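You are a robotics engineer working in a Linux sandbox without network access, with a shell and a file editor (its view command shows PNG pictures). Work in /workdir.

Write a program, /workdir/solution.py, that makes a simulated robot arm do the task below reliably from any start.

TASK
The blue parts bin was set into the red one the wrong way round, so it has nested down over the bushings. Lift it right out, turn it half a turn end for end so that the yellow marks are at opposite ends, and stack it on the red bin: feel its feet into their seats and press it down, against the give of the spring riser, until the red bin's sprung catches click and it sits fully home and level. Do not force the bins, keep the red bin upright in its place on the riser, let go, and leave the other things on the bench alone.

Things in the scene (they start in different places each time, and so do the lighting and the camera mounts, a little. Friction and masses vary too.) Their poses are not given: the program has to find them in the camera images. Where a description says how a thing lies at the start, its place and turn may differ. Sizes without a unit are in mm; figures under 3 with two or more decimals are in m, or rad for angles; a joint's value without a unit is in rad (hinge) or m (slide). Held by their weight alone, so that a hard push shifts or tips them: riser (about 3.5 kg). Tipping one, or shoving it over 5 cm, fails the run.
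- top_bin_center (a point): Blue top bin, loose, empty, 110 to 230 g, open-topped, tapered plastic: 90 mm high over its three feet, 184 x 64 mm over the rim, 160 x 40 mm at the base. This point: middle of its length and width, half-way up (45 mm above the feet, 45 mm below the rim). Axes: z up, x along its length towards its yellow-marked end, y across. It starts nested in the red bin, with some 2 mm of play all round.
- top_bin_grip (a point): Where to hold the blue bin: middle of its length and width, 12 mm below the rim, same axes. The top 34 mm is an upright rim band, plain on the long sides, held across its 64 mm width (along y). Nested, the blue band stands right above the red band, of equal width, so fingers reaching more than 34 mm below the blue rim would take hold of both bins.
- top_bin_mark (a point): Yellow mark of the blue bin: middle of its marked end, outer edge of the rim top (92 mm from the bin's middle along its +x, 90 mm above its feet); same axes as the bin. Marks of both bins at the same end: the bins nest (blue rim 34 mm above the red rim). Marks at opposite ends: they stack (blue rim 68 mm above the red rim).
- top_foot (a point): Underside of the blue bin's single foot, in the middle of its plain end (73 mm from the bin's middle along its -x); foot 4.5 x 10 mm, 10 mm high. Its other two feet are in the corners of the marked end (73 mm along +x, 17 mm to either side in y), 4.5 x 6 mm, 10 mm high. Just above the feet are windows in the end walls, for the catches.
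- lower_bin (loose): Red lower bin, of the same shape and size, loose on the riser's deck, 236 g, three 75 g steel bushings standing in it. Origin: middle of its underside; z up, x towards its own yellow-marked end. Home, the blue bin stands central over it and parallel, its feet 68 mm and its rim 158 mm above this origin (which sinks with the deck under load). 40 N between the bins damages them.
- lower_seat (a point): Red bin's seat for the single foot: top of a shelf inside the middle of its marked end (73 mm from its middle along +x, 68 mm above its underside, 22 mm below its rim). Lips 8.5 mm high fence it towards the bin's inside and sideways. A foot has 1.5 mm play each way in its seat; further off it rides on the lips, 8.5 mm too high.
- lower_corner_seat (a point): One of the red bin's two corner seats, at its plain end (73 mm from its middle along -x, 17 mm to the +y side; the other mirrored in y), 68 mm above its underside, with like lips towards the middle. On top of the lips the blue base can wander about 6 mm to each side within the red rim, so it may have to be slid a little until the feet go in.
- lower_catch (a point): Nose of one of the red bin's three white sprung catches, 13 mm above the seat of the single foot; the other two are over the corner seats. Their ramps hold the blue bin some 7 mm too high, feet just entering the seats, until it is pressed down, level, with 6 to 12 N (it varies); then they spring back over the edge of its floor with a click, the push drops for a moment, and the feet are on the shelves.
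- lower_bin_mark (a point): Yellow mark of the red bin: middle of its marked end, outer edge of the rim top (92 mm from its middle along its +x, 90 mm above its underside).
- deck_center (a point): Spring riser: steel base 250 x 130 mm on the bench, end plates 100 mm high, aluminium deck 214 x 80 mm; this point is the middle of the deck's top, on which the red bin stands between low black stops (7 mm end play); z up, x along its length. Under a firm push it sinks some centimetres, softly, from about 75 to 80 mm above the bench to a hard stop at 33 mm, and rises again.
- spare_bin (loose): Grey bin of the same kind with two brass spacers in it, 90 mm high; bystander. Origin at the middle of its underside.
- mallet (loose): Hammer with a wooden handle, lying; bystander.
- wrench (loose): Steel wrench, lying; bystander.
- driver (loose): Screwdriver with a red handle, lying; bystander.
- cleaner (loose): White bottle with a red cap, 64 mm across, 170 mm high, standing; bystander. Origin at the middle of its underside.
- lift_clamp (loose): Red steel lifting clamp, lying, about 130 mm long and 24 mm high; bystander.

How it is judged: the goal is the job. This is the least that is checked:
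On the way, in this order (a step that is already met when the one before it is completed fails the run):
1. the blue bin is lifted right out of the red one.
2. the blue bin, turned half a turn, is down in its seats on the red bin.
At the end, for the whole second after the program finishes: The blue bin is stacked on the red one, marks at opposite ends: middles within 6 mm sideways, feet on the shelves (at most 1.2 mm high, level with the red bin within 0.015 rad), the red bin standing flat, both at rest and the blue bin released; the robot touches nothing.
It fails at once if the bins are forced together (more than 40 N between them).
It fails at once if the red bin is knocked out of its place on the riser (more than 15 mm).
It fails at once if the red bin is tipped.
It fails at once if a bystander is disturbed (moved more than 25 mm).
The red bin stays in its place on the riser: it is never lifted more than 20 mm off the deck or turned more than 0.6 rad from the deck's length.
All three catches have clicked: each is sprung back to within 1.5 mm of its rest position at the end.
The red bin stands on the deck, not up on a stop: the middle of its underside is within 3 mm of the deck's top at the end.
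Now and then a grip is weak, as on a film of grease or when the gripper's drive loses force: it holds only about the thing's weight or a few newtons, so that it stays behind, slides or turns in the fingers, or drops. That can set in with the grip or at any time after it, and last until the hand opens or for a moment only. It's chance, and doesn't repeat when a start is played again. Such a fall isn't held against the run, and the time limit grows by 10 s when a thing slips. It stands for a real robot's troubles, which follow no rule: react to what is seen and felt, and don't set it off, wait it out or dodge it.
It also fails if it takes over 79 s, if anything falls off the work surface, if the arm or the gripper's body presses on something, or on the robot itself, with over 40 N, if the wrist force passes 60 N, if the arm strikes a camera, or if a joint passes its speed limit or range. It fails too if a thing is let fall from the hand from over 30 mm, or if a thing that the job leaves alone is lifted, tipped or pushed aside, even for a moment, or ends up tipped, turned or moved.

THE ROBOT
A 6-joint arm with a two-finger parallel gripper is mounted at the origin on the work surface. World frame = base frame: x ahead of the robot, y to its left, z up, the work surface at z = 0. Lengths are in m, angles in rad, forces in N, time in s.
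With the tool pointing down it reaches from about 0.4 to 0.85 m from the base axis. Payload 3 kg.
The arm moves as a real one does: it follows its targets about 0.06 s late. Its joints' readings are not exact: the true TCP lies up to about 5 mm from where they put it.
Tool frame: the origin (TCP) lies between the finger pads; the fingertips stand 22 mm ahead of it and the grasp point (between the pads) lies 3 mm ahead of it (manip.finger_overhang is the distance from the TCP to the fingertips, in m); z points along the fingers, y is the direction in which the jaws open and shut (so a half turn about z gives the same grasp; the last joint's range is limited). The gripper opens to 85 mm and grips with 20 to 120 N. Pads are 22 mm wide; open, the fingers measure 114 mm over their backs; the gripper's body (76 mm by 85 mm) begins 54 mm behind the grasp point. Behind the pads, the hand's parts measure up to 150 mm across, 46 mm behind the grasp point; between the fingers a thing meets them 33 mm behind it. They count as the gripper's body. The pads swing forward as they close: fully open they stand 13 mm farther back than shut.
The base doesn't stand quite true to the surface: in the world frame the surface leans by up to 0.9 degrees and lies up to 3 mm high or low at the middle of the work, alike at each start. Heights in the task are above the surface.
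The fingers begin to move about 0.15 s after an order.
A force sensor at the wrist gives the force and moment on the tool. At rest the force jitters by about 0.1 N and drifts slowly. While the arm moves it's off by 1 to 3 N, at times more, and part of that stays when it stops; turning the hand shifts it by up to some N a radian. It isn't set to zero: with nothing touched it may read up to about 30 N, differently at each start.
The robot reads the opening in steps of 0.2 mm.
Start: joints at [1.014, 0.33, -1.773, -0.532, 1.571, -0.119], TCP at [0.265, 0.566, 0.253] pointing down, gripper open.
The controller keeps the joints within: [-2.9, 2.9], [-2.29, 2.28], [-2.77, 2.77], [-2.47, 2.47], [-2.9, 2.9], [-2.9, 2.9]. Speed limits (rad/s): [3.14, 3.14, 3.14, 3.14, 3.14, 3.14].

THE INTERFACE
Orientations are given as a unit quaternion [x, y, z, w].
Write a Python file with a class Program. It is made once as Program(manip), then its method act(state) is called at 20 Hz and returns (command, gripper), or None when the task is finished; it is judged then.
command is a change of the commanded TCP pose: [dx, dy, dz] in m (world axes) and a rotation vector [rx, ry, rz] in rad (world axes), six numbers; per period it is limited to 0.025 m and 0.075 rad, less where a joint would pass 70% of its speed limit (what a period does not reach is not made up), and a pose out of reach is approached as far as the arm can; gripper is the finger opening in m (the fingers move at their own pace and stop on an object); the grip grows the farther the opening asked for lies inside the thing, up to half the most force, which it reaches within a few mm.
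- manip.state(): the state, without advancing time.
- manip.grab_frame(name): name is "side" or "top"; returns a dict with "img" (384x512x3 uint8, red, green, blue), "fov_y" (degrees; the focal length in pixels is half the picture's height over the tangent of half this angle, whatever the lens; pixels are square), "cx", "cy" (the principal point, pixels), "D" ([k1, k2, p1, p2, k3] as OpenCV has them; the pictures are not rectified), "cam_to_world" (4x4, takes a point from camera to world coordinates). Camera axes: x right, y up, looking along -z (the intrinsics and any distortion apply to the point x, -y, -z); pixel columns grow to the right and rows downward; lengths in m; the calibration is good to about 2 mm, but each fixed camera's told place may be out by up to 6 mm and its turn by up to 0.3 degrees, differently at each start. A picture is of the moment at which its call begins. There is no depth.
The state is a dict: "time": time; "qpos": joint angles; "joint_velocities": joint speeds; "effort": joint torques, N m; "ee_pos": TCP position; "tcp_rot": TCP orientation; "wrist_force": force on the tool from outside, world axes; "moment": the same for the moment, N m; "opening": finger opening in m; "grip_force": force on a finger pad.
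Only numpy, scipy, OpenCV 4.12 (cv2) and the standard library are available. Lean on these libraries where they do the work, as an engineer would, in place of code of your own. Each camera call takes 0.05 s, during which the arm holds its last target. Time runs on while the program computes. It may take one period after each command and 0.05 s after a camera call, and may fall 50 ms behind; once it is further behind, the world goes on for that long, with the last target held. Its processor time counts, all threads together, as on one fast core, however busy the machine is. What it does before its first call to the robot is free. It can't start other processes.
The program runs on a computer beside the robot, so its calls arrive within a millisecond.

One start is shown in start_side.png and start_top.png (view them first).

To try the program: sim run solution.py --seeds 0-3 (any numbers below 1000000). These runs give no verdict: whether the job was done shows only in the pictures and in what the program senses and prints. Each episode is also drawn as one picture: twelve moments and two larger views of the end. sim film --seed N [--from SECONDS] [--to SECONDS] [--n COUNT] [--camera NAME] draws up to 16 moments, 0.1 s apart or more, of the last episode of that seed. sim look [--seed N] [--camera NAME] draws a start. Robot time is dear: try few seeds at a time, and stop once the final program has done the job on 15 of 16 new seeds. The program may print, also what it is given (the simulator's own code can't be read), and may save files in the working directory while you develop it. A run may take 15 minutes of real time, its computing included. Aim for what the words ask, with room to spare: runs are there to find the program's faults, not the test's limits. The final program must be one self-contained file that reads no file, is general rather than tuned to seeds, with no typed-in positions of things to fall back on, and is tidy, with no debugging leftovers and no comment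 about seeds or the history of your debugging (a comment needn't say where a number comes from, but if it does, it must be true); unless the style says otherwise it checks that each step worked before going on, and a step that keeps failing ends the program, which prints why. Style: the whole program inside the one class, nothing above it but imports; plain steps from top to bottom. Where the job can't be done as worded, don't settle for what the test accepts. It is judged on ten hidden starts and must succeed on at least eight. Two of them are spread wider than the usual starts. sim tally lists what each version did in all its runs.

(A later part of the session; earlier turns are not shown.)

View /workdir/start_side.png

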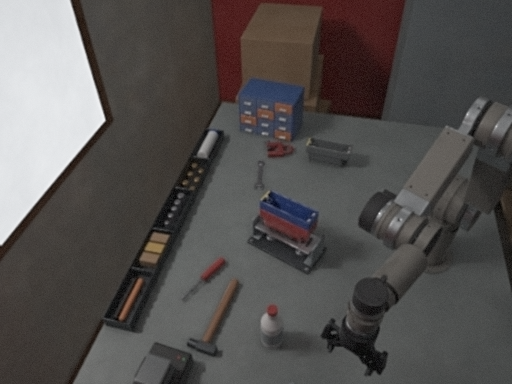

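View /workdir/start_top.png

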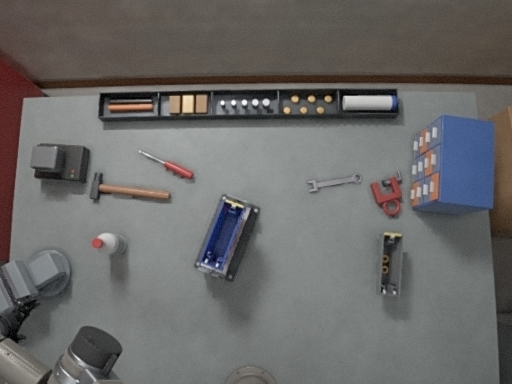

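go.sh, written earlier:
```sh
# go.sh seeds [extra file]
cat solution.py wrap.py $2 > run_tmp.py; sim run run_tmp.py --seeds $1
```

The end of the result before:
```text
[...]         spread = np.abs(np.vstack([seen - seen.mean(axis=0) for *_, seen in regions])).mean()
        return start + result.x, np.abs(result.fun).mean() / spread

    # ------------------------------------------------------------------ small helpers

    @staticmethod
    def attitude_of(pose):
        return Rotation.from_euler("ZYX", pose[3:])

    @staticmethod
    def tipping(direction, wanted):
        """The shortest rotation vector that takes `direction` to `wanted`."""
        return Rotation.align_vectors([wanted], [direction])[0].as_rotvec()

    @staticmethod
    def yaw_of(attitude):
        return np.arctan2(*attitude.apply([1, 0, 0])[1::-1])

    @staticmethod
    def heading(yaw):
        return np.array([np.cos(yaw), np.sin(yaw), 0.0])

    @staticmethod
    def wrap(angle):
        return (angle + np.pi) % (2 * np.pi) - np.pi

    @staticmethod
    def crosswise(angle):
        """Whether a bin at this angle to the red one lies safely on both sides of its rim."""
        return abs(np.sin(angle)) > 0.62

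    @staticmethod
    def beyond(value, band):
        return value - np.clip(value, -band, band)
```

```bash
cd /workdir && cat solution.py
```

```bash
cd /workdir && cat wrap.py go.sh off.py slip.py; sim tally
```

```text
from collections import deque

import cv2
import numpy as np
from scipy.optimize import least_squares
from scipy.spatial.transform import Rotation


class Program:
    """Takes the blue bin out of the red one, turns it end for end and stacks it.

    A bin's pose is [x, y, z, yaw, pitch, roll] of the middle of its rim, as the cameras
    see it; `self.offset` leads from there to the arm's coordinates and is found by touch.
    Steps are generators that yield one command per period and raise RuntimeError on failure.
    """

    DT = 0.05
    UP = np.array([0.0, 0.0, 1.0])
    NESTED, STACKED, HEIGHT = 0.034, 0.068, 0.090  # blue rim over red rim; a bin's height
    FOOT = 0.010
    NESTED_RIM = 0.0775 + HEIGHT + NESTED          # above the bench, from the deck's height
    WIDTH = 0.065                                  # opening at which both pads meet the band
    OPEN, CAGE, SHUT = 0.085, 0.072, 0.056
    SHALLOW, DEEP = 0.012, 0.019                   # TCP below the rim: nested (off the red band); free
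    CLEARANCE = 0.015                              # feet over the loaded red bin's rim in the turn
    IN_MOUTH = 0.020                               # above home: feet inside the rim, off the lips
    SENSOR = 0.16                                  # wrist sensor behind the TCP
    WEIGHT = 1.7                                   # blue bin, mid-range
    WRIST_LIMIT = 2.84
    PRESS = 16.0                                   # the catches need up to 12 N
    FIRM, CARRYING = 50.0, 15.0                    # least pad force for pressing; for carrying
    ZOOM, BLUR = 4, 2.1                            # supersampling; blur of the colours in pixels
    MISFIT = 0.42                                  # above this a picture does not show what was fitted
    RED, BLUE, YELLOW, WHITE, HAND = 1, 4, 7, 8, 9  # paint labels; a bin has band, body, inside

    def __init__(self, manip):
        self.manip = manip
        self.state = None
        self.target = self.attitude = None
        self.opening = self.OPEN
        self.offset = np.zeros(3)
        self.camera_shift = {"top": np.zeros(3), "side": np.zeros(3)}
        self.blue = self.red = self.in_hand = self.depth = None
        self.zero = None                            # wrist force and moment with the bin hanging free
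        self.aloft = False                          # the hand alone carries the bin
        self.leniency = 1.0                         # scales the slip alarms
        self.vertical_forces = deque(maxlen=3)
        self.steps = self.job()

    def act(self, state):
        self.state = state
        self.vertical_forces.append(state["wrist_force"][2])
        if self.target is None:
            self.target = np.array(state["ee_pos"])
            self.attitude = Rotation.from_quat(state["tcp_rot"])
        return next(self.steps, None)

    # ------------------------------------------------------------------ the job

    def job(self):
        try:
            self.find_bins()
            clicks = 0
            for _ in range(6):
                latched = yield from self.handle_bin()
                clicks += latched
                yield from self.set_down()
                yield from self.let_go()
                self.survey()
                if latched and self.in_mouth() and (self.looks_home() or clicks > 1 or self.state["time"] > 62):
                    print("Done: the blue bin is stacked and latched.")
                    return
            print("Stopped: the blue bin would not go home.")
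        except RuntimeError as trouble:
            print("Stopped:", trouble)

    def handle_bin(self):
        """Takes the blue bin as far as one grasp allows; True if that left it latched."""
        in_mouth = self.in_mouth()
        wrist_turn, bin_turn, last_leg = self.plan_turn()
        try:
            yield from self.pick(wrist_turn)
            if not in_mouth:
                yield from self.lift()
                yield from self.carry_round(bin_turn, last_leg)
            if last_leg:
                yield from self.seat()
            return last_leg
        except RuntimeError as trouble:
            print("Trouble:", trouble)
            return False

    def find_bins(self):
        """Locates the nested bins in each camera, and makes the two cameras agree on them."""
        top = self.look("top")
        x, y, yaw = self.blue_outline(top, self.NESTED_RIM)

        def nested(q):
            blue = np.r_[q[:2], self.NESTED_RIM, q[2], 0, 0]
            return blue, blue - np.r_[0, 0, self.NESTED, 0, 0, 0], None

        steps = [0.001, 0.001, 0.015]
        from_top, misfit = min((self.fit([top], nested, [x, y, a], steps) for a in (yaw, yaw + np.pi)),
                               key=lambda result: result[1])
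        side = self.look("side")
        from_side, side_misfit = self.fit([side], nested, from_top, steps)
        if max(misfit, side_misfit) > self.MISFIT:
            raise RuntimeError("the nested bins were not found")
        seen = {"top": nested(from_top)[0][:3], "side": nested(from_side)[0][:3]}
        views = {"top": top, "side": side}
        middle = self.triangulate([(views[n], seen[n]) for n in views], self.NESTED_RIM)
        for name in views:
            self.camera_shift[name] = middle - seen[name]
        self.blue = np.r_[middle, (from_top[2] + from_side[2]) / 2, 0, 0]
        self.red = self.blue - np.r_[0, 0, self.NESTED, 0, 0, 0]

    def survey(self):
        """Measures the blue bin afresh, with the arm out of the way."""
        views = [self.look("top"), self.look("side")]
        x, y, yaw = self.blue_outline(views[0], self.red[2] + self.STACKED)
        rough = np.array([x, y, self.red[2] + self.STACKED])
        middle = self.triangulate([(views[0], rough), (views[1], self.blue_middle(views[1], views[0], rough))])
        along = self.heading(self.red[3])

        def both(q):
            return q[:6], self.red + np.r_[q[6] * along + q[7] * self.UP, 0, 0, 0], None

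        steps = [0.001] * 3 + [0.015, 0.015, 0.03] + [0.001] * 2
        starts = [np.r_[middle + 0.025 * self.UP, a, 0, 0, 0, 0] for a in (yaw, yaw + np.pi)]
        q, _ = min((self.fit(views, both, start, steps, 4) for start in starts), key=lambda result: result[1])
        q, misfit = self.fit(views, both, q, steps)
        self.blue = q[:6]
        if misfit > self.MISFIT or np.abs(self.blue[4:]).max() > 0.9:
            raise RuntimeError("the bins are no longer upright")
        on_rim = self.red[2] + self.HEIGHT - self.FOOT
        if self.crosswise(self.turn_to_go()) and abs(self.blue[2] - on_rim) < 0.010:
            self.blue[2] = on_rim  # seen end on, its height is less sure than that of the rim it lies on

    def in_mouth(self):
        """Whether the blue bin is already turned and stands upright with its feet inside the red rim."""
        apart = self.attitude_of(self.red).inv().apply(self.blue[:3] - self.red[:3]) - self.STACKED * self.UP
        return abs(self.turn_to_go()) < 0.06 and np.all(np.abs(apart) < [0.012, 0.008, 0.012])

    def looks_home(self):
        """Whether the blue rim is level and at its stacked height; the riser's load is as at the start."""
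        return abs(self.blue[2] - self.red[2] - self.STACKED) < 0.0035 and abs(self.blue[4]) < 0.04

    def turn_to_go(self):
        return self.wrap(self.red[3] + np.pi - self.blue[3])

    def plan_turn(self):
        """Chooses the turn of the empty hand and of the bin, and tells if that ends the half turn.

        The last joint spans less than a full circle, so from some starts no one grasp gives a
        half turn. The bin is then rested crosswise on the red one and taken again.
        """
        swing = np.arctan2(self.blue[1], self.blue[0]) - np.arctan2(self.target[1], self.target[0])
        wrist = self.state["qpos"][5] + swing
        nearest = self.wrap(2 * (self.blue[3] - self.yaw_of(self.attitude))) / 2
        grasps = [g for g in nearest + np.pi * np.arange(-2, 3) if abs(wrist - g) < self.WRIST_LIMIT]
        to_go = self.turn_to_go()
        turns = [to_go] if abs(to_go) < 2.5 else [to_go, to_go - 2 * np.pi * np.sign(to_go)]
        plans = [(g, t, True) for g in grasps for t in turns if abs(wrist - g - t) < self.WRIST_LIMIT]
        if not plans:
            plans = [(g, t - np.sign(t) * np.pi / 2, False) for g in grasps for t in turns]
            plans = [(g, t, last) for g, t, last in plans if abs(wrist - g - t) < self.WRIST_LIMIT]
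        return min(plans, key=lambda plan: abs(plan[0]) + abs(plan[1]))

    def pick(self, wrist_turn):
        """Straddles the blue band, centres on it by touch (the bins tip easily) and grips."""
        bin_attitude = self.attitude_of(np.r_[self.blue[:4], self.sure_tilt()])
        normal = bin_attitude.apply(self.UP)
        along, across = bin_attitude.apply([1, 0, 0]), bin_attitude.apply([0, 1, 0])
        self.depth = self.SHALLOW if self.blue[2] - self.red[2] < self.NESTED + 0.015 else self.DEEP
        rim = self.blue[:3] + self.offset
        grip, above = rim - self.depth * normal, rim + 0.021 * normal
        above_all = np.r_[above[:2], max(above[2], self.red[2] + 0.04) + 0.03]
        pointing = (Rotation.from_rotvec(wrist_turn * self.UP) * self.attitude).apply(self.UP)
        yield from self.glide(above_all, wrist_turn, self.tipping(pointing, -normal), speed=0.3)
        yield from self.glide(above, speed=0.08)

        for _ in range(4):
            _, moment = yield from self.rest()
            if not (yield from self.creep(grip, 0.025, self.finger_touches)):
                break
            dodge = 0.009 * (yield from self.side_touched(moment, along)) * across
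            grip, above = grip + dodge, above + dodge
            yield from self.glide(above - dodge, speed=0.05)
            yield from self.glide(above, speed=0.05)
        else:
            raise RuntimeError("the fingers keep landing on the rim")

        _, moment = yield from self.rest()
        while not self.finger_touches() and self.opening > self.SHUT:
            self.opening -= 0.0008
            yield self.hold()
        gap = max(self.state["opening"] - self.WIDTH, 0) / 2
        grip = self.state["ee_pos"] + gap * (yield from self.side_touched(moment, along)) * across
        yield from self.glide(grip, speed=0.02)
        yield from self.settle()
        self.zero = (yield from self.rest(0.2)) - [self.WEIGHT * self.UP, np.zeros(3)]
        yield from self.grip_firmly()
        self.offset += ((self.state["ee_pos"] - rim) @ across) * across
        tcp, tool = self.tool_pose()
        self.in_hand = [tool.inv().apply(self.blue[:3] - tcp), tool.inv() * bin_attitude]

    def grip_firmly(self):
        for _ in range(3):
            yield from self.move_fingers(self.SHUT)
            if self.gripping(self.FIRM):
                return
            print("Trouble: no firm grip, gripping again")
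            yield from self.move_fingers(self.CAGE)
        raise RuntimeError("the fingers do not hold the band")

    def regrip(self):
        """Rests the bin and grips it anew at the proper depth, keeping the fingers close round it."""
        if not self.finger_touches():
            raise RuntimeError("the blue bin has left the fingers")
        yield from self.set_down()
        yield from self.move_fingers(self.CAGE)
        sag, _, misfit = self.see_hold([0, 0], 12)
        if misfit > self.MISFIT or abs(sag[1]) > 0.040:
            raise RuntimeError("the blue bin has left the fingers")
        force = self.state["wrist_force"][2]
        yield from self.creep(self.target + np.clip(sag[1], -0.025, 0.025) * self.UP, 0.025,
                              lambda: self.state["wrist_force"][2] > force + 3.5)
        yield from self.grip_firmly()

    def sure_tilt(self):
        """The blue bin's pitch and roll, each only if it exceeds what the cameras may mistake."""
        doubt = [0.15, 0.15] if self.crosswise(self.turn_to_go()) else [0.04, 0.2 if self.in_mouth() else 0.09]
        return self.blue[4:] * (np.abs(self.blue[4:]) > doubt)

    def side_touched(self, free_moment, along):
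        """+1 if the finger on the left of `along` has just met the bin, -1 for the other."""
        total = 0.0
        for _ in range(5):
            total += self.state["grip_force"] * (self.state["moment"] - free_moment) @ along
            yield self.hold()
        return np.sign(total)

    def lift(self):
        """Draws the blue bin out until its feet clear the red rim, and brings it level over it."""
        start = self.target
        rise = self.red[2] + self.HEIGHT + self.CLEARANCE - self.blue[2]
        extra = np.abs(np.sin(self.held_pose()[4:])) @ [0.08, 0.02]
        self.aloft = True
        if (yield from self.glide(start + (rise + extra) * self.UP, speed=0.04,
                                  until=lambda: self.pulled_back() or not self.gripping(self.CARRYING))):
            if self.gripping(self.CARRYING):
                yield from self.glide(start, speed=0.04)
                self.aloft = False
                self.offset += 0.005 * self.UP
                raise RuntimeError("the red bin came along")
            raise RuntimeError("the grip gave way in the lift")
        shift = np.r_[self.red[:2] - self.held_pose()[:2], -extra]
        if np.linalg.norm(shift) > 0.003:
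            tilt = self.attitude_of(self.held_pose()).apply(self.UP)
            yield from self.glide(self.target + shift, tip=self.tipping(tilt, self.UP), speed=0.06)

    def carry_round(self, angle, last_leg):
        """Turns the bin and lines it up; after a slip, brings it to where it can be let go."""
        try:
            yield from self.turn(angle)
            yield from self.line_up(last_leg)
        except RuntimeError:
            self.leniency += 0.5  # so that a misleading view cannot stop the turn for good
            yield from self.rescue()
            raise

    def turn(self, angle):
        """Turns the bin just above the red one, watching and feeling that it does not slip."""
        yield from self.wait(0.15)
        sag = self.check_hold(np.zeros(2), 0.014)
        self.in_hand[0] += self.attitude.inv().apply(sag[1] * self.UP)
        sag[1] = 0
        felt = deque(maxlen=12)
        for count, command in enumerate(self.glide(self.target, angle, rate=0.8)):
            yield command
            self.require_grip(self.CARRYING)
            felt.append(np.r_[self.state["qpos"][5], self.state["moment"]])
            if len(felt) > 4 and self.jolt(np.array(felt)) > 0.16 * self.leniency:
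                raise RuntimeError("the blue bin struck something in the turn")
            if count % 5 == 4:
                sag = self.check_hold(sag, 0.010)

    @staticmethod
    def jolt(felt):
        """The latest change of moment in rows of [wrist angle, moment], less the drift with the angle."""
        past = felt[:-2] - felt[:-2].mean(axis=0)
        drift = past[:, 0] @ past[:, 1:] / (past[:, 0] @ past[:, 0] + 1e-3)
        change = felt[-1] - felt[-3]
< truncated lines 294-480 >
...e, _ = yield from self.rest()
            self.require_grip(self.FIRM)
            self.aloft = force[2] - self.zero[0][2] > -1.2
            if not (stopped and self.aloft):
                return not self.aloft

    def pulled_back(self):
        return np.mean(self.vertical_forces) - self.zero[0][2] < -2.7

    def set_down(self):
        """Brings the bin to where it just rests on what is under it, neither hanging nor pressed."""
        if self.opening > self.WIDTH or not self.finger_touches():
            return
        force, _ = yield from self.rest(0.2)
        load = force[2] - self.zero[0][2]
        if self.aloft:
            room = self.held_pose()[2] - self.red[2] - self.NESTED
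            yield from self.creep(self.target - room * self.UP, 0.018,
                                  lambda: self.state["wrist_force"][2] > force[2] + 2.2)
        elif load < 0:
            yield from self.creep(self.target - 0.025 * self.UP, 0.015, lambda: self.load()[0][2] > self.WEIGHT + 0.8)
        elif load > self.WEIGHT + 2.5:
            yield from self.creep(self.target + 0.06 * self.UP, 0.02, lambda: self.load()[0][2] < self.WEIGHT)
        self.aloft = False

    def let_go(self):
        """Opens gently, rises clear and swings out of both cameras' way."""
        yield from self.move_fingers(self.OPEN)
        yield from self.glide(np.r_[self.target[:2], max(self.target[2] + 0.06, self.red[2] + 0.14)], speed=0.09)
        swing = -0.45
        yield from self.glide(Rotation.from_rotvec(swing * self.UP).apply(self.target), swing, speed=0.25)
        yield from self.wait(0.15)

    # ------------------------------------------------------------------ moving and feeling

    def command(self, position, attitude):
        change = np.r_[position - self.target, (attitude * self.attitude.inv()).as_rotvec()]
        self.target, self.attitude = position, attitude
        return change, self.opening

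    def hold(self):
        return np.zeros(6), self.opening

    def wait(self, seconds):
        for _ in range(round(seconds / self.DT)):
            yield self.hold()

    def rest(self, seconds=0.25):
        """Stands still and returns the mean force and moment once the arm has settled."""
        yield from self.wait(0.1)
        readings = []
        for _ in range(round(seconds / self.DT) - 1):
            yield self.hold()
            readings.append((self.state["wrist_force"], self.state["moment"]))
        return np.mean(readings, axis=0)

    def glide(self, goal, turn=0.0, tip=np.zeros(3), speed=0.1, rate=0.9, until=lambda: False):
        """Moves smoothly to `goal`, turning about the vertical and tipping; True if `until` stopped it."""
        start, attitude = self.target, self.attitude
        seconds = max(np.linalg.norm(goal - start) / speed, abs(turn) / rate, np.linalg.norm(tip) / 0.3, 0.15)
        count = int(np.ceil(seconds / self.DT))
        for share in (1 - np.cos(np.pi * np.arange(1, count + 1) / count)) / 2:
            if until():
                return True
            change = Rotation.from_rotvec(share * tip) * Rotation.from_rotvec(share * turn * self.UP)
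            yield self.command(start + share * (goal - start), change * attitude)
        return False

    def settle(self):
        """Waits until joint friction has let the arm reach its target."""
        for _ in range(25):
            if np.linalg.norm((self.state["ee_pos"] - self.target)[:2]) < 0.0006:
                return
            yield self.hold()

    def creep(self, goal, speed, until):
        """Moves to `goal` at a steady pace; True if `until` stopped it."""
        count = int(np.ceil(np.linalg.norm(goal - self.target) / speed / self.DT))
        for position in np.linspace(self.target, goal, count + 1)[1:]:
            yield self.command(position, self.attitude)
            if until():
                return True
        return False

    def move_fingers(self, opening):
        for self.opening in np.linspace(self.opening, opening, int(abs(opening - self.opening) / 0.0015) + 2)[1:]:
            yield self.hold()
        yield from self.wait(0.3)

    def finger_touches(self):
        return self.state["grip_force"] > 0.01

    def gripping(self, force):
        return self.state["grip_force"] > force and 0.059 < self.state["opening"] < 0.068

    def require_grip(self, force):
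        if not self.gripping(force):
            raise RuntimeError("the grip gave way")

    def tool_pose(self):
        state = self.manip.state()
        return state["ee_pos"] - self.offset, Rotation.from_quat(state["tcp_rot"])

    def held_pose(self):
        tcp, tool = self.tool_pose()
        return np.r_[tcp + tool.apply(self.in_hand[0]), (tool * self.in_hand[1]).as_euler("ZYX")]

    # ------------------------------------------------------------------ seeing

    def look(self, name):
        """A picture, with its camera matrix and its blueness and redness."""
        view = dict(self.manip.grab_frame(name))
        view["cam_to_world"] = np.array(view["cam_to_world"])
        view["cam_to_world"][:3, 3] += self.camera_shift[name]
        focal = view["img"].shape[0] / 2 / np.tan(np.radians(view["fov_y"]) / 2)
        view["K"] = np.array([[focal, 0, view["cx"]], [0, focal, view["cy"]], [0, 0, 1]])
        image = view["img"].astype(np.float32)
        view["colour"] = image[..., [2, 0]] - image[..., 1:2]
        return view

    @staticmethod
    def project(view, points):
        pose = view["cam_to_world"]
        local = (np.atleast_2d(points) - pose[:3, 3]) @ pose[:3, :3] * [1, -1, -1]
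        return cv2.projectPoints(local, np.zeros(3), np.zeros(3), view["K"], np.asarray(view["D"]))[0][:, 0]

    @staticmethod
    def unproject(view, pixels, height):
        pose = view["cam_to_world"]
        flat = cv2.undistortPoints(np.reshape(pixels, (-1, 1, 2)).astype(float), view["K"], np.asarray(view["D"]))[:, 0]
        rays = np.c_[flat[:, 0], -flat[:, 1], -np.ones(len(flat))] @ pose[:3, :3].T
        return pose[:3, 3] + rays * (height - pose[2, 3]) / rays[:, 2:]

    def triangulate(self, sightings, height=None):
        """The point nearest to the lines of sight through the (view, point) pairs, and to `height`."""
        rows, values = ([], []) if height is None else ([1.3 * self.UP], [1.3 * height])
        for view, point in sightings:
            ray = point - view["cam_to_world"][:3, 3]
            aside = np.eye(3) - np.outer(ray, ray) / (ray @ ray)
            rows.extend(aside)
            values.extend(aside @ point)
        return np.linalg.lstsq(np.array(rows), np.array(values), rcond=None)[0]

    @staticmethod
    def blue_patches(view):
        """The pixels (column, row) of each sizeable blue patch."""
        blueness = view["colour"][..., 0] - np.median(view["colour"][::4, ::4, 0])
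        count, labels, stats, _ = cv2.connectedComponentsWithStats((blueness > 22).astype(np.uint8))
        patches = [np.argwhere(labels == i)[:, ::-1] for i in range(1, count) if stats[i, cv2.CC_STAT_AREA] > 300]
        if not patches:
            raise RuntimeError("nothing blue is in sight")
        return patches

    def blue_outline(self, top, height):
        """Rough x, y and yaw of the blue patch that is most like a bin from above."""
        found = []
        for pixels in self.blue_patches(top):
            points = 1000 * self.unproject(top, pixels, height)[:, :2]
            (x, y), (length, width), degrees = cv2.minAreaRect(points.astype(np.float32))
            if length < width:
                length, width, degrees = width, length, degrees + 90
            found.append((abs(length - 184) + abs(width - 70), x / 1000, y / 1000, np.radians(degrees)))
        return min(found)[1:]

    def blue_middle(self, side, top, rough):
        """A point on the side camera's line of sight to the patch that `top` sees at `rough`."""
        def miss(point):
            crossing = self.triangulate([(top, rough), (side, point)])
            return np.linalg.norm(self.project(top, crossing) - self.project(top, rough)) + 100 * abs(crossing[2] - rough[2])

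        return min((self.unproject(side, p.mean(axis=0), rough[2])[0] for p in self.blue_patches(side)), key=miss)

    @staticmethod
    def oblong(x0, x1, half_width, z, y=0.0):
        return np.array([[x, y + side * half_width, z] for x in (x0, x1) for side in (-1, 1)])

    def bin_shapes(self, view, pose, label, hidden=0.0):
        """A bin as labelled convex pieces, back to front, less the lowest `hidden` of its body."""
        oblong, attitude = self.oblong, self.attitude_of(pose).as_matrix()
        share = np.clip(hidden / 0.046, 0, 1)
        end, side, low = 0.080 + 0.005 * share, 0.020 + 0.005 * share, -0.080 + 0.046 * share
        shapes = [(label + 1, np.r_[oblong(-0.065, 0.085, 0.025, -0.034), oblong(-0.065, end, side, low)]),
                  (label + 1, np.r_[oblong(-0.085, 0, 0.008, -0.034), oblong(-end, 0, 0.008, low)]),
                  (label, np.r_[oblong(-0.0915, 0.0915, 0.0315, 0), oblong(-0.0915, 0.0915, 0.0315, -0.0335)]),
                  (label + 2, oblong(-0.088, 0.088, 0.028, 0)),
                  (self.YELLOW, oblong(0.086, 0.0925, 0.027, 0))]
        if (view["cam_to_world"][:3, 3] - pose[:3]) @ attitude[:, 0] > 0.092:
            shapes.append((self.YELLOW, np.r_[oblong(0.0925, 0.0925, 0.027, 0), oblong(0.0925, 0.0925, 0.027, -0.025)]))
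        shapes += [(self.WHITE, oblong(x - 0.004, x + 0.004, half_width, -0.004, y))
                   for x, y, half_width in ((0.082, 0, 0.005), (-0.082, 0.017, 0.003), (-0.082, -0.017, 0.003))]
        return [(tag, corners @ attitude.T + pose[:3]) for tag, corners in shapes]

    def hand_shapes(self, view, tcp, tool):
        """The parts of the gripping hand that stand in front of the bin."""
        oblong, attitude = self.oblong, tool.as_matrix()
        near = np.sign((view["cam_to_world"][:3, 3] - tcp) @ attitude[:, 1])
        shapes = [np.r_[oblong(-0.018, 0.018, 0.03, -0.052), oblong(-0.038, 0.038, 0.03, -0.075),
                        oblong(-0.038, 0.038, 0.03, -0.16)],
                  np.r_[oblong(-0.011, 0.011, 0.004, 0.016, 0.036 * near), oblong(-0.016, 0.016, 0.006, -0.022, 0.038 * near)]]
        for side in (-1, 1):
            shapes.append(np.vstack([oblong(-0.017, 0.017, half, z, y * side) for y, half, z in
                                     ((0.038, 0.006, -0.022), (0.054, 0.014, -0.039), (0.038, 0.025, -0.072))]))
        return [(self.HAND, corners @ attitude.T + tcp) for corners in shapes]

    def scene_shapes(self, view, blue, red, hand):
        inside = np.hypot(*(blue[:2] - red[:2])) < 0.04
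        shapes = self.bin_shapes(view, red, self.RED)
        shapes += self.bin_shapes(view, blue, self.BLUE, inside * (red[2] - blue[2] + 0.080))
        return shapes + (self.hand_shapes(view, *hand) if hand else [])

    def cover(self, view, window, shapes):
        """How much of each pixel in the window each label covers, blurred like the camera's colours."""
        width, height = window[2:] - window[:2]
        labels = np.zeros((height * self.ZOOM, width * self.ZOOM), np.uint8)
        pixels = self.project(view, np.vstack([corners for _, corners in shapes]))
        pixels = np.round(16 * ((pixels - window[:2] + 0.5) * self.ZOOM - 0.5)).astype(np.int32)
        for (tag, _), outline in zip(shapes, np.split(pixels, np.cumsum([len(c) for _, c in shapes]))):
            cv2.fillConvexPoly(labels, cv2.convexHull(outline), tag, cv2.LINE_8, 4)
        layers = [cv2.resize(cv2.inRange(labels, tag, tag), (width, height), interpolation=cv2.INTER_AREA)
                  for tag in range(self.HAND + 1)]
        return cv2.GaussianBlur(np.dstack(layers).astype(np.float32) / 255, (0, 0), self.BLUR)

    def fit(self, views, scene, start, steps, rounds=10):
        """Adjusts the parameters of `scene` until its painting matches the pictures' colours.

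        Returns them and the misfit, as a share of the colours' spread. The labels' colours are
        solved for as well, with those of one bin, and the hand and background, held alike.
        """
        labels = np.eye(self.HAND + 1)
        alike = 3 * (labels[[self.RED, self.RED, self.BLUE, self.BLUE, 0]]
                     - labels[[self.RED + 1, self.RED + 2, self.BLUE + 1, self.BLUE + 2, self.HAND]])
        start, regions = np.array(start, float), []
        for view in views:
            bins = self.scene_shapes(view, *scene(start)[:2], None)
            pixels = self.project(view, np.vstack([corners for _, corners in bins]))
            size = view["img"].shape[1::-1]
            window = np.clip(np.r_[pixels.min(axis=0) - 10, pixels.max(axis=0) + 10], 0, size * 2).astype(int)
            if min(window[2:] - window[:2]) < 20:
                raise RuntimeError("the bins are out of sight")
            near = cv2.dilate((self.cover(view, window, bins)[..., 0] < 0.7).astype(np.uint8), np.ones((11, 11))) > 0
            regions.append((view, window, near, view["colour"][window[1]:window[3], window[0]:window[2]][near]))

        def residuals(q):
            errors = []
            for view, window, near, seen in regions:
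                cover = self.cover(view, window, self.scene_shapes(view, *scene(q)))[near].astype(float)
                colours = np.linalg.solve(cover.T @ cover + alike.T @ alike + 0.01 * labels, cover.T @ seen)
                errors.append((cover @ colours - seen).ravel())
            return np.concatenate(errors)

        def slopes(q):
            return np.transpose([(residuals(q + h) - residuals(q - h)) / (2 * h.sum()) for h in np.diag(steps)])

        result = least_squares(lambda d: residuals(start + d), np.zeros(len(start)), lambda d: slopes(start + d),
                               loss="soft_l1", f_scale=5, x_scale=5 * np.array(steps), max_nfev=rounds, ftol=1e-3)
        spread = np.abs(np.vstack([seen - seen.mean(axis=0) for *_, seen in regions])).mean()
        return start + result.x, np.abs(result.fun).mean() / spread

    # ------------------------------------------------------------------ small helpers

    @staticmethod
    def attitude_of(pose):
        return Rotation.from_euler("ZYX", pose[3:])

    @staticmethod
    def tipping(direction, wanted):
        """The shortest rotation vector that takes `direction` to `wanted`."""
        return Rotation.align_vectors([wanted], [direction])[0].as_rotvec()

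    @staticmethod
    def yaw_of(attitude):
        return np.arctan2(*attitude.apply([1, 0, 0])[1::-1])

    @staticmethod
    def heading(yaw):
        return np.array([np.cos(yaw), np.sin(yaw), 0.0])

    @staticmethod
    def wrap(angle):
        return (angle + np.pi) % (2 * np.pi) - np.pi

    @staticmethod
    def crosswise(angle):
        """Whether a bin at this angle to the red one lies safely on both sides of its rim."""
        return abs(np.sin(angle)) > 0.62

    @staticmethod
    def beyond(value, band):
        return value - np.clip(value, -band, band)
```

```text

import pickle, time as _t, inspect
Base=Program
class Program(Base):
    def __init__(s,m):
        super().__init__(m); s.log=[]; s.fr=[]; s.tag=''; s.fits=[]
        np.set_printoptions(precision=1,suppress=True,linewidth=170)
    def act(s,st):
        c=super().act(st)
        s.log.append(dict(st,tag=s.tag,cp=s.target.copy(),cr=s.attitude.as_quat()))
        c=s.hook(c)
        if st['time']>getattr(s,'tmax',77.5): c=None; print('WRAPPER STOP')
        if c is None: pickle.dump((s.log,s.fr,s.fits),open('/workdir/e_%d.pkl'%int(_t.time()*1000),'wb'))
        return c
    def hook(s,c): return c
    def look(s,n):
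        v=super().look(n); who=inspect.stack(0)[1].function if False else __import__('sys')._getframe(1).f_code.co_name
        s.fr.append((who,{n:{k:x for k,x in v.items() if k!='colour'}},s.manip.state())); return v
    def fit(s,views,scene,start,steps,rounds=10):
        q,m=super().fit(views,scene,start,steps,rounds); who=__import__('sys')._getframe(1).f_code.co_name
        s.fits.append((who,q,m,scene(q),len(s.fr)))
        if who=='see_hold': s.ch=getattr(s,'ch',[])+['/'.join('%.0f'%x for x in np.r_[q*1000,m*100])]
        elif who!='<genexpr>':
            if getattr(s,'ch',None): print('  hold',*s.ch); s.ch=[]
            print('  fit',who,q*1000,'%.2f'%m)
        return q,m
    def survey(s):
        super().survey(); d=s.blue-s.red; u=s.heading(s.red[3])
        print('  survey: along %.1f across %.1f dz %.1f (vs rest %.1f) togo %.3f pitch %.3f roll %.3f'%(d[:3]@u*1e3,d[:3]@np.cross(s.UP,u)*1e3,d[2]*1e3,(s.blue[2]-s.red[2])*1e3,s.turn_to_go(),*s.blue[4:]))
    def try_catches(s,home):
        r=yield from super().try_catches(home)
        return r
    def rest(s,seconds=.25):
        r=yield from super().rest(seconds)
        if __import__('sys')._getframe(1).f_code.co_name=='try_catches':
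            u=s.heading(s.red[3]);B=np.c_[u,np.cross(s.UP,u),s.UP]
            F=r[0]-s.zero[0];M=r[1]-s.zero[1]-np.cross([0,0,-.242],F)
            print('  pull F',F@B,'Mc(cNm)',100*M@B,'tilt(mrad)',1000*s.attitude.apply(s.UP)[:2],'moved',(s.target-s.p_seat)@B*1000)
        return r
    def seat(s):
        s.p_seat=s.target.copy(); yield from super().seat()
def _w(name):
    f=getattr(Program,name)
    def g(s,*a,**k):
        s.tag=name; s.tl=getattr(s,'tl',[])+['%s %.1f'%(name,s.state['time'])]
        r=yield from f(s,*a,**k)
        if name=='pick': print('  picked: offset',s.offset*1000,'q6 %.2f'%s.state['qpos'][5],'open %.1f'%(s.state['opening']*1e3))
        if name=='let_go': print('  times',*s.tl); s.tl=[]
        return r
    setattr(Program,name,g)
for _n in 'pick lift turn line_up regrip rescue seat centre_in_mouth try_catches search rock set_down let_go'.split(): _w(_n)

_c=Program.creep
def _creep(s,goal,speed,until):
    who=__import__('sys')._getframe(1).f_code.co_name
    r=yield from _c(s,goal,speed,until)
    if who=='centre_in_mouth': print('  wall',r,'%.1f'%((s.state['ee_pos']-s.p_seat)@np.cross(s.UP,s.heading(s.red[3]))*1e3))
    if who=='pick' and r: print('  rim landing z %.1f (vision %.1f)'%(s.state['ee_pos'][2]*1e3-9,s.blue[2]*1e3))
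    return r
Program.creep=_creep
# go.sh seeds [extra file]
cat solution.py wrap.py $2 > run_tmp.py; sim run run_tmp.py --seeds $1

_B2=Program
class Program(_B2):
    def line_up(s,last):
        yield from super().line_up(last)
        if last:
            u=s.heading(s.red[3]);n=np.cross(s.UP,u);a,b,c=OFF
            yield from s.glide(s.target+a*u+b*n,c,speed=.01)

_B3=Program
class Program(_B3):
    """test only: loosen the jaws once (and hide it from the program) when TRIG fires, until the hand opens"""
    weak=0
    def act(s,st):
        if s.weak==0 and s.state is not None and TRIG(s): s.weak=1; print('  >>> emulated slip at',st['time'],s.tag)
        if s.weak==1 and s.opening>0.066: s.weak=2
        if s.weak==1 and HIDE and st['opening']>0.06: st=dict(st,grip_force=65.,opening=.0628)
        return super().act(st)
    def hook(s,c):
        return (c[0],max(c[1],LOOSE)) if c is not None and s.weak==1 else c
def turned(s): return abs(s.wrap(s.held_pose()[3]-s.red[3]))
versions 1-5: 6 runs
version 6, run_tmp.py: 1 runs, on seeds 3; peak wrist force 2 N, highest fall 0 mm, largest shift of a thing to be left alone 1 mm
version 7, run_tmp.py: 1 runs, on seeds 5; peak wrist force 15 N, highest fall 0 mm, largest shift of a thing to be left alone 31 mm
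version 8, run_tmp.py: 1 runs, on seeds 0; peak wrist force 9 N, highest fall 0 mm, largest shift of a thing to be left alone 12 mm
version 9, run_tmp.py: 1 runs, on seeds 3; peak wrist force 2 N, highest fall 0 mm, largest shift of a thing to be left alone 3 mm
version 10, run_tmp.py: 1 runs, on seeds 3; peak wrist force 16 N, highest fall 0 mm, largest shift of a thing to be left alone 4 mm
version 11, run_tmp.py: 4 runs, on seeds 4-7; peak wrist force 17 N, highest fall 0 mm, largest shift of a thing to be left alone 36 mm
version 12, run_tmp.py: 1 runs, on seeds 0; peak wrist force 15 N, highest fall 6 mm, largest shift of a thing to be left alone 1 mm
version 13, run_tmp.py: 1 runs, on seeds 3; peak wrist force 4 N, highest fall 56 mm, largest shift of a thing to be left alone 24 mm
version 14, run_tmp.py: 1 runs, on seeds 3; peak wrist force 6 N, highest fall 2 mm, largest shift of a thing to be left alone 2 mm
version 15, run_tmp.py: 1 runs, on seeds 4; peak wrist force 15 N, highest fall 0 mm, largest shift of a thing to be left alone 2 mm
version 16, run_tmp.py: 1 runs, on seeds 3; peak wrist force 17 N, highest fall 5 mm, largest shift of a thing to be left alone 2 mm
version 17, run_tmp.py: 3 runs, on seeds 8-10; peak wrist force 17 N, highest fall 2 mm, largest shift of a thing to be left alone 4 mm
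The program as it stands hasn't run.
```

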